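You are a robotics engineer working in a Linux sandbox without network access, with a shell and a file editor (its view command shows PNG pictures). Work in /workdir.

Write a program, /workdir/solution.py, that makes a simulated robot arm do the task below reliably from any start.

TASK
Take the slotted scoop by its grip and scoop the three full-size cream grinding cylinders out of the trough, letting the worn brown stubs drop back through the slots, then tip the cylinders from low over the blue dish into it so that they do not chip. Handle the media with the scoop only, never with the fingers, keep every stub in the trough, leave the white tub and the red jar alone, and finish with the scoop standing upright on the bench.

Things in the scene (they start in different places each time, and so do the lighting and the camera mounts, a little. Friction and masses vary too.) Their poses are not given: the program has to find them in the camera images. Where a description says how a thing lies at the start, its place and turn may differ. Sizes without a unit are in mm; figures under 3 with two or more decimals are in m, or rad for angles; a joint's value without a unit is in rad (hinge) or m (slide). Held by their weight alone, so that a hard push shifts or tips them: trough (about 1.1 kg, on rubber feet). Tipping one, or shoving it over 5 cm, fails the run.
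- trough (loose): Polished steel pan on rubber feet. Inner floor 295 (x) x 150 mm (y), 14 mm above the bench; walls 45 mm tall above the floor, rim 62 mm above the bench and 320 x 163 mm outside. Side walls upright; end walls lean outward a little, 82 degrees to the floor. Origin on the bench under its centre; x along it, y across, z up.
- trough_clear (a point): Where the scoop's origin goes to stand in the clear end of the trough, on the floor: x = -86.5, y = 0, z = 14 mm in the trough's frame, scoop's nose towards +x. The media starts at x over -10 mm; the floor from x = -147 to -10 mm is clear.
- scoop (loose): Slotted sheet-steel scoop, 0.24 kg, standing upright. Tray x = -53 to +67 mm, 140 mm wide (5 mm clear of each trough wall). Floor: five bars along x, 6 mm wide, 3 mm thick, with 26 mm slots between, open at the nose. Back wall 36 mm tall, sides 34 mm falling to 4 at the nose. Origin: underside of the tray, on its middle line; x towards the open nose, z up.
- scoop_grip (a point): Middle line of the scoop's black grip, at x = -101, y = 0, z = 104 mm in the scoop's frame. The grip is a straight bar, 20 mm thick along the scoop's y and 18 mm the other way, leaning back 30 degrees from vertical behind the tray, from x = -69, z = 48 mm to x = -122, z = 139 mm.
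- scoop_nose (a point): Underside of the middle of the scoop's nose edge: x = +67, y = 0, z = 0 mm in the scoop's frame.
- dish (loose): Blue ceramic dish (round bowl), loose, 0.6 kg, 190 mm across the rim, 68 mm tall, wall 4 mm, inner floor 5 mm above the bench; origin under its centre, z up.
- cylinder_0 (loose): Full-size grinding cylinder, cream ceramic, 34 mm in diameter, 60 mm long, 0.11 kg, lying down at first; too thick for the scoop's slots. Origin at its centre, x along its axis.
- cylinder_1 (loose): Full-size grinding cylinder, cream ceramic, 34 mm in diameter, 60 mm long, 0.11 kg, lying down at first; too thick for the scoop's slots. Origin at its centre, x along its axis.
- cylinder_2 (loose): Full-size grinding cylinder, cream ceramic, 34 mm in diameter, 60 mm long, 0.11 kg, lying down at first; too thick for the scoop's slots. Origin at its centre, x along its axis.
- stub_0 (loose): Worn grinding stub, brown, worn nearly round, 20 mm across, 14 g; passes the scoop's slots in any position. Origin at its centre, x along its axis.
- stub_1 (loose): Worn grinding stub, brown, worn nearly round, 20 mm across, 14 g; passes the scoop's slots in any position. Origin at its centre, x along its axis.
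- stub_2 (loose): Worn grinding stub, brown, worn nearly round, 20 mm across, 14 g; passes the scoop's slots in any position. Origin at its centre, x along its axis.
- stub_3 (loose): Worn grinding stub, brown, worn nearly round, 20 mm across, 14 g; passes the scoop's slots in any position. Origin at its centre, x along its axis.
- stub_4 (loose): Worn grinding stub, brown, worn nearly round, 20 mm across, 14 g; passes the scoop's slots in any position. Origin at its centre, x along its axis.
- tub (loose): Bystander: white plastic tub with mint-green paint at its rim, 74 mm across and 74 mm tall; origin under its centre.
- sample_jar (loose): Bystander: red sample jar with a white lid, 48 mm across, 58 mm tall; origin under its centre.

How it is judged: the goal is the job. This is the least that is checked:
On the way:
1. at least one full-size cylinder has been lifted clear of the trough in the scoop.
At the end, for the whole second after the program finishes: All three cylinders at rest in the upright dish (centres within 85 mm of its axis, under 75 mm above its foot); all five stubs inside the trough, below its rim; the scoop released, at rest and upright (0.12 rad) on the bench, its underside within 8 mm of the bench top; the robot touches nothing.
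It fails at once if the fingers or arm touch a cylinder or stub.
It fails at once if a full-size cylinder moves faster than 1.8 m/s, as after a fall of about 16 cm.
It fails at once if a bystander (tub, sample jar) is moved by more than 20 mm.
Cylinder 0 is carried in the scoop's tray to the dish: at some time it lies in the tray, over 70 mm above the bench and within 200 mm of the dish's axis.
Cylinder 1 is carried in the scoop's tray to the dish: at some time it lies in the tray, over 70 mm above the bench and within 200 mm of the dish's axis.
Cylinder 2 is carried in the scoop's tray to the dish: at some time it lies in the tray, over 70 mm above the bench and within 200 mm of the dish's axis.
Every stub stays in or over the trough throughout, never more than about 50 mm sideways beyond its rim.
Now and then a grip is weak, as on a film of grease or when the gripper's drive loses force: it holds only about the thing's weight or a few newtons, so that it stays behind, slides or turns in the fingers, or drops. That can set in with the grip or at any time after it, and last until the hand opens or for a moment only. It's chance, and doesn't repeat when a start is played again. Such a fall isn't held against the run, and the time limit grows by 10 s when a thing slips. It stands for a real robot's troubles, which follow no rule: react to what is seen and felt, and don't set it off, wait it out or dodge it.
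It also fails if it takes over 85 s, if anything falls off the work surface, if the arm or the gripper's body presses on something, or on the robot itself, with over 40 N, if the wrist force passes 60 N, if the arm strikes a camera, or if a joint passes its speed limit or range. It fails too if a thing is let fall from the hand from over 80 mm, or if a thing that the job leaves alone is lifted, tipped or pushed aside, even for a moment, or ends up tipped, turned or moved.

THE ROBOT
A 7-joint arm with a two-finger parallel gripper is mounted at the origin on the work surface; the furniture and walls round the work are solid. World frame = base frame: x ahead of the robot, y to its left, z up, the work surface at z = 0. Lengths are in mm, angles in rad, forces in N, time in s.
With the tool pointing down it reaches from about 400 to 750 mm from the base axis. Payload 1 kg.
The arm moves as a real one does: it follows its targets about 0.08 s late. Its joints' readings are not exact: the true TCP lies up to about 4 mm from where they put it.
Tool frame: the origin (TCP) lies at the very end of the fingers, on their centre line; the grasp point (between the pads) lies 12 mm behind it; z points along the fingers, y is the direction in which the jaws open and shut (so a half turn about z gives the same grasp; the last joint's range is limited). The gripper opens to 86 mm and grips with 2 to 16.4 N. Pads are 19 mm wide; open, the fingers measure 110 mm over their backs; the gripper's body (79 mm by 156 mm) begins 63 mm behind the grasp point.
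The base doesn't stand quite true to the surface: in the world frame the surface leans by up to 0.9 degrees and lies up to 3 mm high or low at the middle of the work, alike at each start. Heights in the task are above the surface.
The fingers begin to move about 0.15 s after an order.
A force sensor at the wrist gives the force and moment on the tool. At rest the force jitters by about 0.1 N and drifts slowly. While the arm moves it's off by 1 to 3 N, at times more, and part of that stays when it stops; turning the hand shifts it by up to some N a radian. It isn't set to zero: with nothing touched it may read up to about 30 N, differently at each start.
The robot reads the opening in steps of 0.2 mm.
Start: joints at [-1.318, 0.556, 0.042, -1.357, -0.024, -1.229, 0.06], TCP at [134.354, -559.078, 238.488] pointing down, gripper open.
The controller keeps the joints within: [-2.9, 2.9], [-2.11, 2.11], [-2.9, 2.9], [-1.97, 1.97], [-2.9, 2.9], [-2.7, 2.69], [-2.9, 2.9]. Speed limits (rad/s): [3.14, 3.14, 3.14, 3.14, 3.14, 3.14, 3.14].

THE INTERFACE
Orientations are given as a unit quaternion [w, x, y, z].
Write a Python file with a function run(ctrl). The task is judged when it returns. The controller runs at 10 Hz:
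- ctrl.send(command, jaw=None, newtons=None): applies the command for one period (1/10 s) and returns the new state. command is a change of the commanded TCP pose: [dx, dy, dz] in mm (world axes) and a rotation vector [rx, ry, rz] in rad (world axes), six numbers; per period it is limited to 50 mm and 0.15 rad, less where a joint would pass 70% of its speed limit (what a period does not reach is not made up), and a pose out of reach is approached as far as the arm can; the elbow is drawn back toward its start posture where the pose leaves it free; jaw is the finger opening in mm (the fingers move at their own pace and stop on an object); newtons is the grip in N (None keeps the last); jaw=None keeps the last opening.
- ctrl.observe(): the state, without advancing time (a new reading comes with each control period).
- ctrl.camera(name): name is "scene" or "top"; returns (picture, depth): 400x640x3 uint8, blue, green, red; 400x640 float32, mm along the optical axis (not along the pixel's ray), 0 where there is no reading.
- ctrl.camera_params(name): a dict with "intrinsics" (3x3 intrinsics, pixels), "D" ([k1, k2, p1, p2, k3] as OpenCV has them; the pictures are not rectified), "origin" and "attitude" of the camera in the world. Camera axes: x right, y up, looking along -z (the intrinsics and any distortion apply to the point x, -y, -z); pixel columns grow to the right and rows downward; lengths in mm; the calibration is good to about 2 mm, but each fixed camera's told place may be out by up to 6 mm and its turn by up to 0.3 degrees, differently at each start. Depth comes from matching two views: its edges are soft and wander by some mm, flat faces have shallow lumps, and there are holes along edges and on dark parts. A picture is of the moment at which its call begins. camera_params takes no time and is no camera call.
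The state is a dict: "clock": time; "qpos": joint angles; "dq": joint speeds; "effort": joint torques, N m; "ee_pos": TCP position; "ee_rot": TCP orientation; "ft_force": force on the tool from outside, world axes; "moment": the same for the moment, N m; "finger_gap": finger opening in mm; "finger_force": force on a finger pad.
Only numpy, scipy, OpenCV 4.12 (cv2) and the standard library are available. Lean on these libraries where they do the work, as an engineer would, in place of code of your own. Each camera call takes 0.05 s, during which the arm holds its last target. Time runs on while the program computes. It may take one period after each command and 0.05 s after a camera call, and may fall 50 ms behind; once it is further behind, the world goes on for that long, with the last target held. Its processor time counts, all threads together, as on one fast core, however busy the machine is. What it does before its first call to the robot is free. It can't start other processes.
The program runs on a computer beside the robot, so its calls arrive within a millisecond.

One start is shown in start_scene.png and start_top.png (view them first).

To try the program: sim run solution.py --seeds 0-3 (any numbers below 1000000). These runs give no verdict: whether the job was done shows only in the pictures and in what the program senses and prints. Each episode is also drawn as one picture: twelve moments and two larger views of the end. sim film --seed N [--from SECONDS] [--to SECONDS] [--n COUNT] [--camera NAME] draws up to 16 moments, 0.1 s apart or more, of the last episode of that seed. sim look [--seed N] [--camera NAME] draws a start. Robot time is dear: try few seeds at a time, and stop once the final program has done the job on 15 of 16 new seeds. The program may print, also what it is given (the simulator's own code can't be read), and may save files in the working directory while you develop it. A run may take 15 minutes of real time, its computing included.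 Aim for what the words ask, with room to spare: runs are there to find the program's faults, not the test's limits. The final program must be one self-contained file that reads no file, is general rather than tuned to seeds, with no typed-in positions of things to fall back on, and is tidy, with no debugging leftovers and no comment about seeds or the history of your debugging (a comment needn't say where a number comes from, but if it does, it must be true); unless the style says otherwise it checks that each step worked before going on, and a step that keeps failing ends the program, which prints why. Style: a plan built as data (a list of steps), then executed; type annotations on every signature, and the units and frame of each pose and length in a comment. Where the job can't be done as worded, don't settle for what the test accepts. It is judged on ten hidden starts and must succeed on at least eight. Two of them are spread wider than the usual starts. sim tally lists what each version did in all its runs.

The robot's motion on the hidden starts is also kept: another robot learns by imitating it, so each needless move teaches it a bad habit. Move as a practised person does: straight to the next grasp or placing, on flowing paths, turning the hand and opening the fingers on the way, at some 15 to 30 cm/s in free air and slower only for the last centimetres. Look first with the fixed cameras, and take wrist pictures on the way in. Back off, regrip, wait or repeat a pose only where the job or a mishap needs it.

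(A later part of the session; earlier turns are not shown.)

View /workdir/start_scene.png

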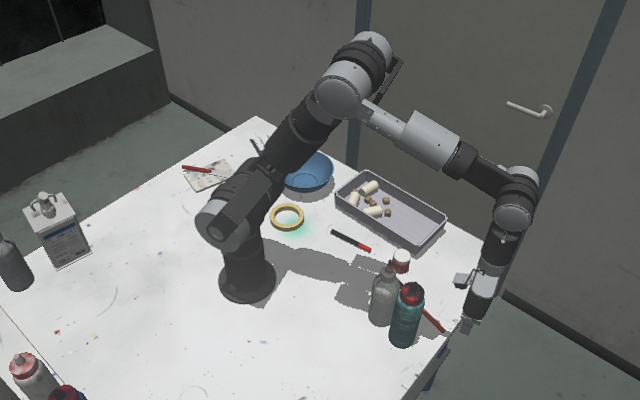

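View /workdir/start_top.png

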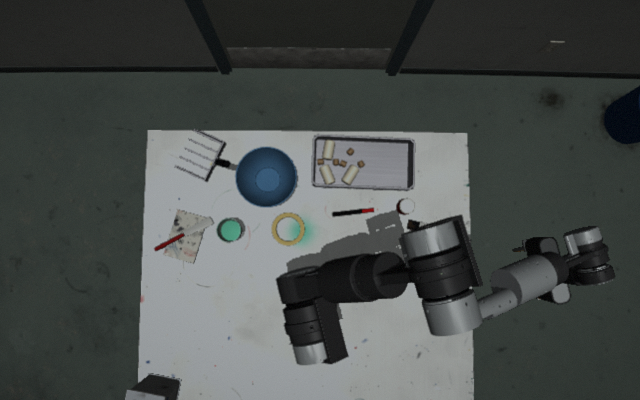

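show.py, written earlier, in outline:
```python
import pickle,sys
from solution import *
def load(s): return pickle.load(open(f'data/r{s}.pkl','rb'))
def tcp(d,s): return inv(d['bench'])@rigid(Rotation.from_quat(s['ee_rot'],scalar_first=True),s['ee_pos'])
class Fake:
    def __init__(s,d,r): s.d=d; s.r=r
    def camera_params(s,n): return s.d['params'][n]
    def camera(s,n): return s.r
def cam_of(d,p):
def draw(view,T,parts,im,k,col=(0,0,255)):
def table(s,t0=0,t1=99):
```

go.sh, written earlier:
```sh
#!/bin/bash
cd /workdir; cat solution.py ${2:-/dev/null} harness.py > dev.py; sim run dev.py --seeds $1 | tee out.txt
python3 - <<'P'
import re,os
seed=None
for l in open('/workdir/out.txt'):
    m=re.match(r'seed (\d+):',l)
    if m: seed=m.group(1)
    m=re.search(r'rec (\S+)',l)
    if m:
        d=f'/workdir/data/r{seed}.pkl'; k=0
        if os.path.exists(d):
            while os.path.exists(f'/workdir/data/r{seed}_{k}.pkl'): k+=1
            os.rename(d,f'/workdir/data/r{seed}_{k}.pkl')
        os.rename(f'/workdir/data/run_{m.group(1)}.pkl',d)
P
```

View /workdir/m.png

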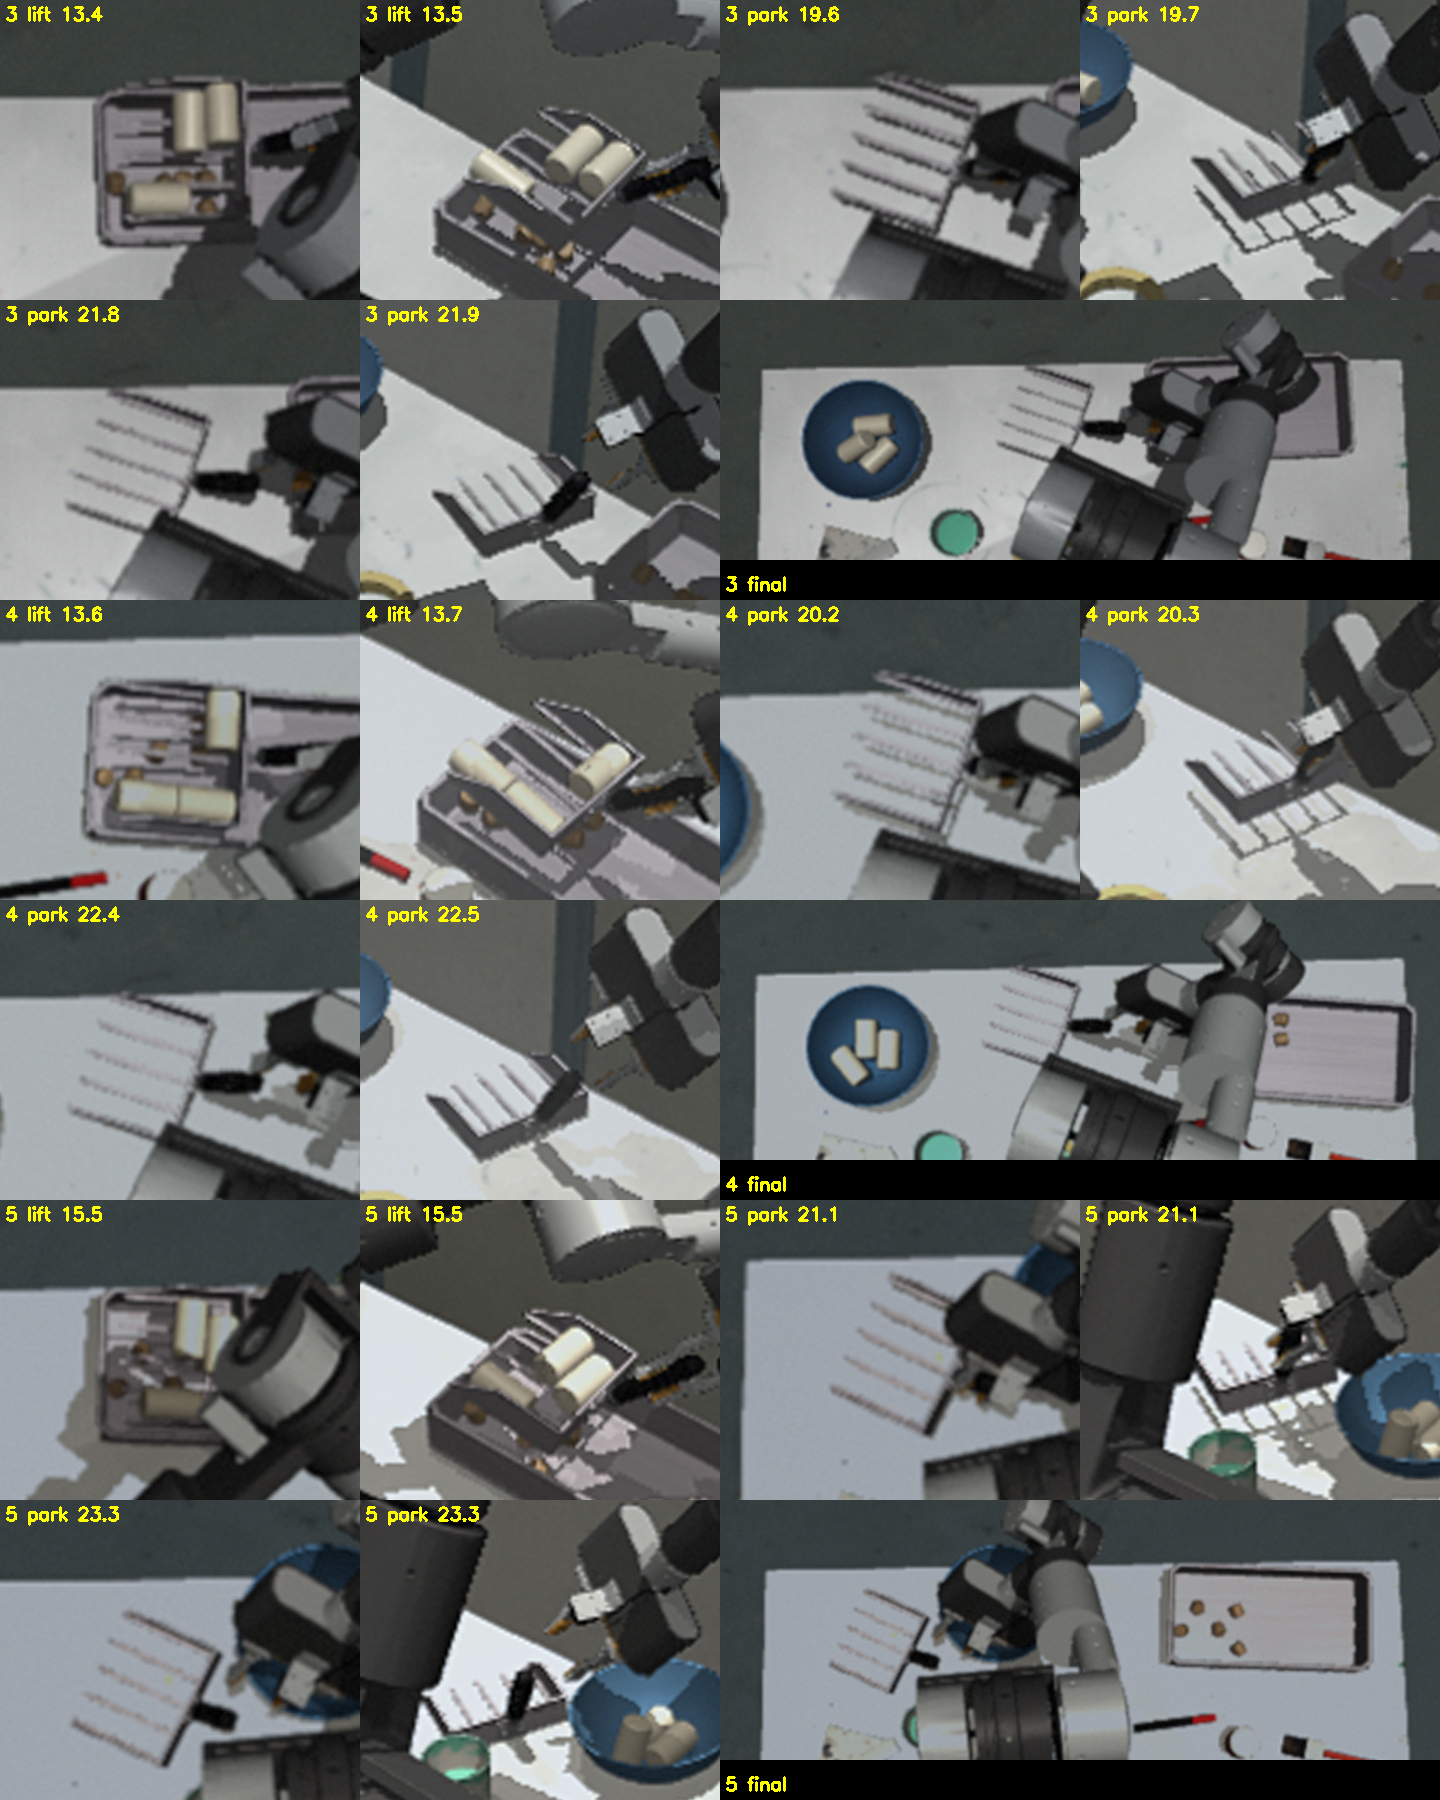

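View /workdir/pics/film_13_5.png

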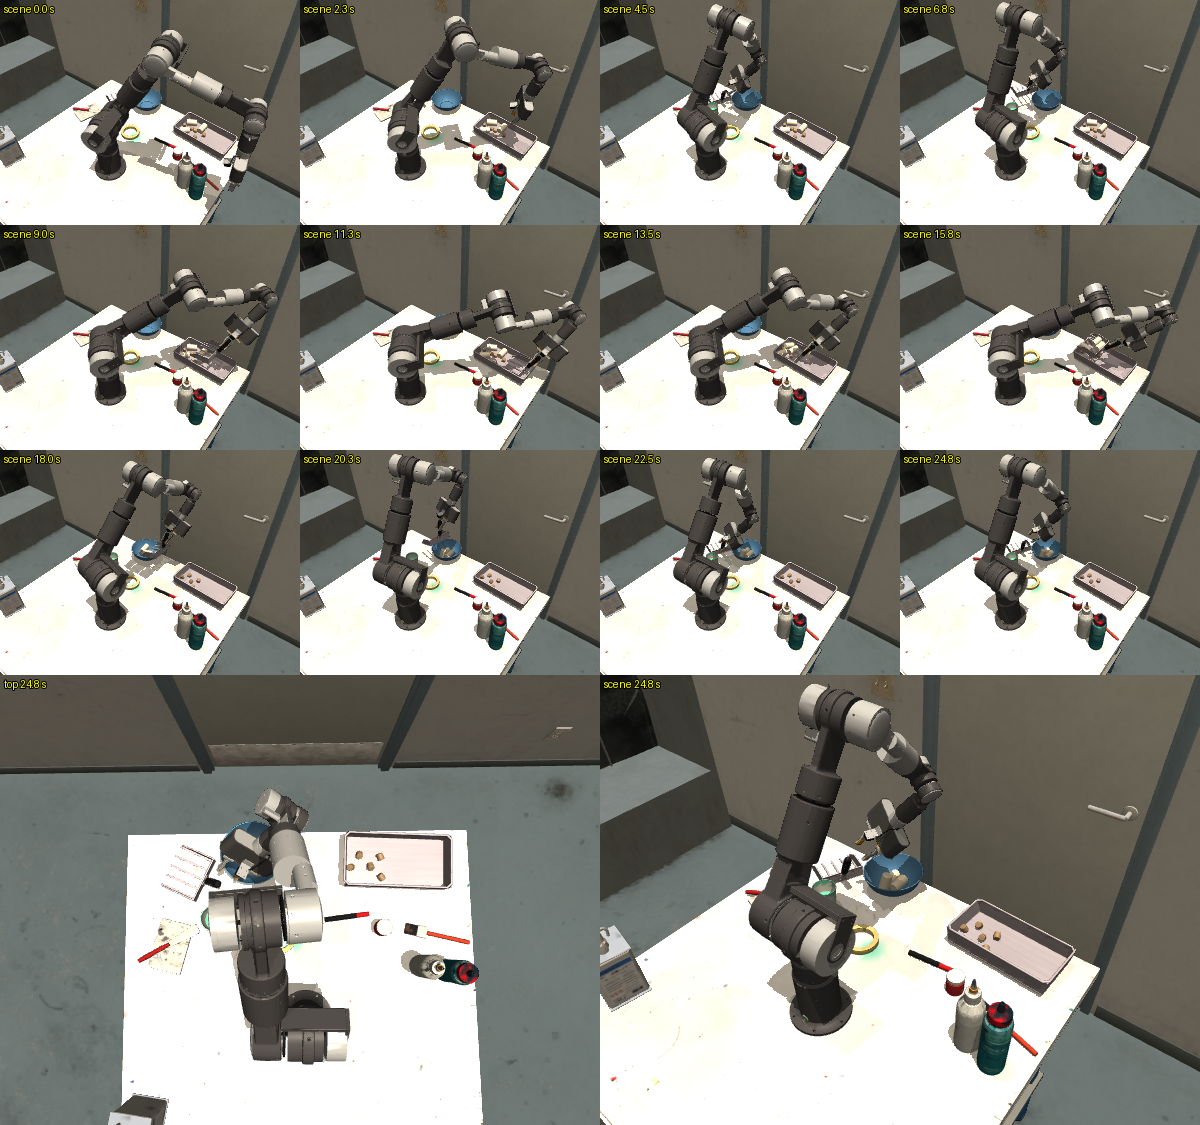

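```bash
cd /workdir; python3 -c "
from show import *
table(3,7,13.4)"; ./go.sh 8-15 | grep -v "peaks\|drawn\|printed"
```

```text
7.01 enter        [-2.8 -2.  85.1] [-0.02  0.14 -0.  ] F [-1.1 -3.4 -2.4] M [-0.22  0.59 -0.01] 17.9 16.4
7.11 enter        [-14.5  -1.4  80.7] [-0.01  0.15 -0.  ] F [-0.5 -3.  -2.4] M [-0.23  0.6  -0.01] 17.9 16.4
7.21 enter        [-19.   -0.6  75.7] [-0.    0.15  0.  ] F [-0.3 -2.4 -2.3] M [-0.25  0.58 -0.02] 17.9 16.4
7.31 enter        [-19.6   0.1  71.6] [0.   0.15 0.  ] F [ 0.1 -0.8 -2.8] M [-0.13  0.38  0.02] 17.9 16.4
7.41 enter        [-22.6  -2.   67.4] [ 0.    0.15 -0.01] F [-0.1 -1.7 -1.9] M [-0.22  0.46 -0.01] 17.9 16.4
7.51 enter        [-21.6  -1.4  61.7] [ 0.    0.15 -0.  ] F [-0.2 -2.9 -2.3] M [-0.22  0.48 -0.01] 17.9 16.4
7.61 enter        [-19.5  -0.5  56.2] [ 0.    0.15 -0.  ] F [ 0.4 -1.4 -1.6] M [-0.23  0.42 -0.03] 17.9 16.4
7.71 enter        [-19.8   1.   51. ] [0.   0.15 0.  ] F [-0.3 -1.6 -1.9] M [-0.18  0.47  0.  ] 17.9 16.4
7.81 enter        [-20.    1.8  46.2] [-0.    0.15  0.  ] F [-1.8 -1.1 -1.5] M [-0.16  0.5   0.01] 17.9 16.4
7.91 enter        [-18.6   1.1  41.1] [-0.    0.15  0.  ] F [-0.1 -1.1 -1.4] M [-0.21  0.46 -0.01] 17.9 16.4
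8.01 enter        [-18.1   1.3  35.5] [-0.    0.15  0.  ] F [-0.1 -1.6 -1.6] M [-0.2   0.47 -0.  ] 17.9 16.4
8.11 enter        [-18.2   1.6  29.9] [-0.    0.15  0.  ] F [-0.6 -1.6 -1.2] M [-0.17  0.49  0.01] 17.9 16.4
8.21 enter        [-17.5   1.2  25.2] [-0.    0.15  0.  ] F [-0.4 -0.8 -2.6] M [-0.21  0.47 -0.01] 17.9 16.4
8.31 enter        [-17.1   1.   21.5] [-0.    0.15  0.  ] F [-0.2 -1.4 -1.5] M [-0.19  0.49  0.  ] 17.9 16.4
8.41 enter        [-16.    0.1  19. ] [-0.    0.15  0.  ] F [-0.8 -1.6 -1.8] M [-0.2   0.47 -0.01] 17.9 16.4
8.51 enter        [-15.2  -0.6  17. ] [ 0.    0.15 -0.  ] F [-0.  -1.9 -2. ] M [-0.2   0.46 -0.01] 17.9 16.4
8.61 enter        [-15.2  -0.6  15.1] [ 0.    0.15 -0.  ] F [ 0.1 -2.  -2.2] M [-0.2   0.46 -0.  ] 17.9 16.4
8.71 enter        [-15.4  -0.2  13.2] [ 0.    0.15 -0.  ] F [-0.  -1.7 -1.4] M [-0.18  0.37  0.01] 17.9 16.4
8.81 enter        [-15.2   0.2  11.8] [0.   0.15 0.  ] F [-0.3 -1.1 -0. ] M [-0.13  0.17  0.08] 17.9 16.4
8.91 sweep        [-14.8   0.3  13. ] [0.   0.15 0.  ] F [-0.6 -1.4  0.2] M [-0.14  0.08  0.03] 17.9 16.4
9.01 sweep        [-13.5   0.6  12.8] [0.   0.15 0.  ] F [-1.6 -2.3  1.4] M [-0.13  0.09  0.03] 17.9 16.4
9.11 sweep        [-7.9  1.4 10.4] [0.   0.14 0.  ] F [-1.3 -2.9  0.3] M [-0.15  0.03 -0.01] 18.1 16.4
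9.21 sweep        [-1.1  1.3 11.4] [0.   0.14 0.  ] F [-0.8 -1.4  1.1] M [-0.1   0.11  0.05] 18.1 16.4
9.31 sweep        [ 5.9 -0.3 13.7] [ 0.    0.14 -0.  ] F [-1.7 -1.   0.6] M [-0.13  0.29  0.03] 17.9 16.4
9.41 sweep        [14.8 -0.8 14.6] [ 0.    0.13 -0.  ] F [-0.5 -1.  -1. ] M [-0.17  0.45  0.  ] 17.9 16.4
9.51 sweep        [23.9 -0.7 14.9] [ 0.    0.13 -0.  ] F [-0.8 -2.7 -1.4] M [-0.2   0.49 -0.01] 17.9 16.4
9.61 sweep        [32.3 -0.3 15. ] [ 0.    0.12 -0.  ] F [-0.5 -1.4 -1.5] M [-0.19  0.51 -0.01] 17.9 16.4
9.71 sweep        [40.7 -0.1 15. ] [ 0.    0.12 -0.  ] F [-0.5 -1.1 -1.6] M [-0.19  0.53 -0.01] 17.9 16.4
9.81 sweep        [49.1 -0.  15.1] [ 0.    0.11 -0.  ] F [-0.1 -1.7 -1.6] M [-0.17  0.53  0.  ] 17.9 16.4
9.91 sweep        [58.9 -0.  14.9] [ 0.   0.1 -0. ] F [-0.5 -2.  -0.5] M [-0.16  0.46  0.  ] 17.9 16.4
10.01 sweep        [68.  -0.5 14.8] [ 0.   0.1 -0. ] F [-0.7 -1.7 -1.4] M [-0.2   0.44 -0.05] 17.9 16.4
10.11 sweep        [76.4 -0.  14.7] [ 0.    0.09 -0.  ] F [-0.3 -1.5 -0.5] M [-0.15  0.44 -0.01] 17.9 16.4
10.21 sweep        [85.3  0.2 14.6] [ 0.    0.09 -0.  ] F [-1.  -1.7 -0.1] M [-0.13  0.37  0.  ] 17.9 16.4
10.31 sweep        [94.8  0.1 14.4] [ 0.    0.08 -0.  ] F [-1.8 -0.5  0.5] M [-0.14  0.33 -0.01] 17.9 16.4
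10.41 sweep        [103.4  -0.1  14.2] [ 0.    0.07 -0.  ] F [-1.5 -1.3 -0.1] M [-0.14  0.32 -0.  ] 17.9 16.4
10.51 sweep        [111.8  -0.1  14.1] [-0.    0.07 -0.  ] F [-1.  -0.8  1.6] M [-0.13  0.33  0.  ] 17.9 16.4
10.61 sweep        [119.6   0.1  14.1] [ 0.    0.06 -0.  ] F [-2.5 -1.5  0.6] M [-0.13  0.35  0.02] 17.9 16.4
10.71 sweep        [125.4   0.3  14. ] [0.   0.06 0.  ] F [-1.8 -2.3  0.6] M [-0.1   0.34  0.05] 17.9 16.4
10.81 sweep        [130.    0.2  13.9] [0.   0.06 0.  ] F [-1.2 -1.3  0.8] M [-0.11  0.3   0.05] 17.9 16.4
10.91 sweep        [133.1   0.1  13.8] [0.   0.06 0.  ] F [-2.  -1.3  1.5] M [-0.1   0.29  0.06] 17.9 16.4
11.01 sweep        [134.9  -0.1  13.5] [-0.    0.06 -0.  ] F [-3.  -2.3  1.7] M [-0.12  0.44  0.09] 17.9 16.4
11.11 sweep        [136.7  -0.2  13.6] [-0.    0.06 -0.  ] F [-4.  -1.7  2.3] M [-0.1   0.56  0.12] 17.9 16.4
11.21 sweep        [139.9  -0.1  13.8] [-0.    0.06 -0.  ] F [-3.9 -1.9  2.7] M [-0.1   0.59  0.13] 17.9 16.4
11.31 sweep        [145.2   0.1  13.9] [-0.    0.05  0.  ] F [-3.3 -1.8  1. ] M [-0.12  0.56  0.12] 17.9 16.4
11.41 sweep        [149.4   0.1  13.9] [0.   0.05 0.  ] F [-3.  -1.6  1.2] M [-0.14  0.54  0.12] 17.9 16.4
11.51 sweep        [151.9   0.1  13.9] [0.   0.05 0.  ] F [-3.1 -1.6  1.2] M [-0.12  0.56  0.13] 17.9 16.4
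11.61 sweep        [154.1   0.1  14. ] [0.   0.05 0.  ] F [-3.3 -1.7  1.2] M [-0.13  0.59  0.13] 17.9 16.4
11.71 lift         [155.4  -0.1  14.1] [ 0.    0.05 -0.  ] F [-4.6 -1.3  2.7] M [-0.07  0.77  0.18] 17.9 16.4
11.81 lift         [156.   -0.6  13.9] [-0.    0.05 -0.  ] F [-5.6 -1.1  1.3] M [-0.11  0.98  0.2 ] 17.9 16.4
11.91 lift         [157.1  -0.6  15.3] [-0.    0.05 -0.  ] F [-4.5 -2.5  0.5] M [-0.22  1.22  0.12] 17.9 16.4
12.01 lift         [158.2   0.1  17.2] [0.   0.02 0.  ] F [-2.9 -2.5 -1.7] M [-0.25  1.18  0.06] 18.1 16.4
12.11 lift         [158.6   0.5  18.7] [ 0.   -0.01  0.  ] F [-1.3 -2.3 -1.8] M [-0.3   1.03 -0.01] 18.2 16.4
12.21 lift         [159.3   1.2  22.6] [ 0.   -0.06  0.01] F [ 0.8 -1.4  0.4] M [-0.21  0.56 -0.07] 18.4 16.5
12.31 lift         [158.4   0.9  28.3] [ 0.  -0.1  0. ] F [ 1.1 -0.7  0.2] M [-0.15  0.65 -0.01] 18.6 16.5
12.41 lift         [157.    0.7  33.9] [ 0.   -0.15  0.  ] F [ 0.7 -2.1 -0.4] M [-0.15  0.68 -0.03] 18.6 16.4
12.51 lift         [156.1   0.4  39.6] [-0.   -0.19  0.  ] F [ 0.6 -1.7 -0.3] M [-0.16  0.75 -0.02] 18.6 16.5
12.61 lift         [155.4   0.2  45.4] [-0.   -0.23  0.  ] F [ 0.2 -2.  -2.2] M [-0.23  0.91 -0.05] 18.7 16.5
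12.71 lift         [155.3   0.4  51.9] [-0.   -0.27  0.  ] F [ 1.4 -2.1 -3.4] M [-0.25  1.17 -0.07] 19.4 16.5
12.81 lift         [152.8   0.5  58.2] [-0.   -0.28  0.  ] F [-0.6 -1.9 -7.1] M [-0.36  2.17 -0.09] 19.8 17.2
12.91 lift         [153.3   1.1  72.8] [-0.  -0.3  0. ] F [-0.2 -2.8 -5.3] M [-0.22  1.72  0.03] 19.6 16.9
13.01 lift         [154.    0.5  86. ] [ 0.   -0.31  0.  ] F [ 0.6 -2.1 -6.1] M [-0.29  1.85 -0.03] 19.8 17.0
13.11 lift         [152.5  -0.9 101.8] [ 0.  -0.3 -0. ] F [-0.7 -1.4 -4.9] M [-0.26  1.65 -0.01] 19.6 16.7
13.21 lift         [150.1  -1.4 112.9] [ 0.   -0.3  -0.01] F [ 0.1 -0.9 -4.7] M [-0.28  1.64 -0.08] 19.6 16.8
13.31 lift         [150.   -0.4 120.4] [ 0.   -0.3  -0.01] F [-0.8 -0.5 -4.1] M [-0.18  1.66  0.08] 19.6 16.8
seed 8: ran (25.74 s, 1.34 s of it while the program computed)
    touch True 13.839776498533055
    end False 149.76053034204034
    turn 0.0
    park True 4.145921149361982
    rec 1960_329_14089 gap 17.9..20.3 q4 -1.93..-0.68 q7 -0.84..0.31 q3 -0.06..0.41
seed 9: ran (25.47 s, 1.47 s of it while the program computed)
    touch True 13.859014332224376
    end True 145.74890838102203
    turn 0.0
    park True -0.14056821937889197
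    rec 1947_217_14143 gap 17.9..19.6 q4 -1.81..-1.10 q7 -0.80..0.54 q3 -0.04..0.53
seed 10: ran (23.78 s, 1.28 s of it while the program computed)
    touch True 12.306006653998693
    end True 147.32075508668177
    turn 0.2792526803190927
    park True 1.5116324440236184
    rec 2098_228_14208 gap 17.9..20.1 q4 -1.90..-1.10 q7 -0.79..0.72 q3 -0.00..0.50
seed 11: ran (23.85 s, 1.15 s of it while the program computed)
    touch True 13.618730069423705
    end True 146.03378082718692
    turn 0.0
    park True 14.257564054841865
    rec 1980_248_13884 gap 17.7..20.1 q4 -1.92..-1.08 q7 -0.60..0.61 q3 0.04..0.44
seed 12: ran (23.51 s, 1.11 s of it while the program computed)
    touch True 13.826873055425708
    end True 148.41559184285998
    turn 0.0
    park True 2.532326823990118
    rec 2017_188_14200 gap 17.9..20.0 q4 -1.93..-1.04 q7 -0.70..0.81 q3 0.02..0.37
seed 13: ran (24.03 s, 0.43 s of it while the program computed)
    touch True 13.310348341657516
    end True 148.85089450278906
    turn 0.0
    park True 0.9558365330892968
    rec 2208_124_13970 gap 17.9..20.5 q4 -1.93..-0.66 q7 -0.65..1.03 q3 0.00..0.41
seed 14: ran (1.81 s, 0.31 s of it while the program computed)
    stopped: the trough with its media is not in sight
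    rec 1968_221_13884
seed 15: ran (24.26 s, 0.36 s of it while the program computed)
    touch True 15.207183335465118
    end True 149.3598894173337
    turn 0.0
    park True 0.8135702707515264
    rec 2005_107_13877 gap 17.9..20.5 q4 -1.93..-0.92 q7 -0.72..0.58 q3 0.02..0.42
8 run
```

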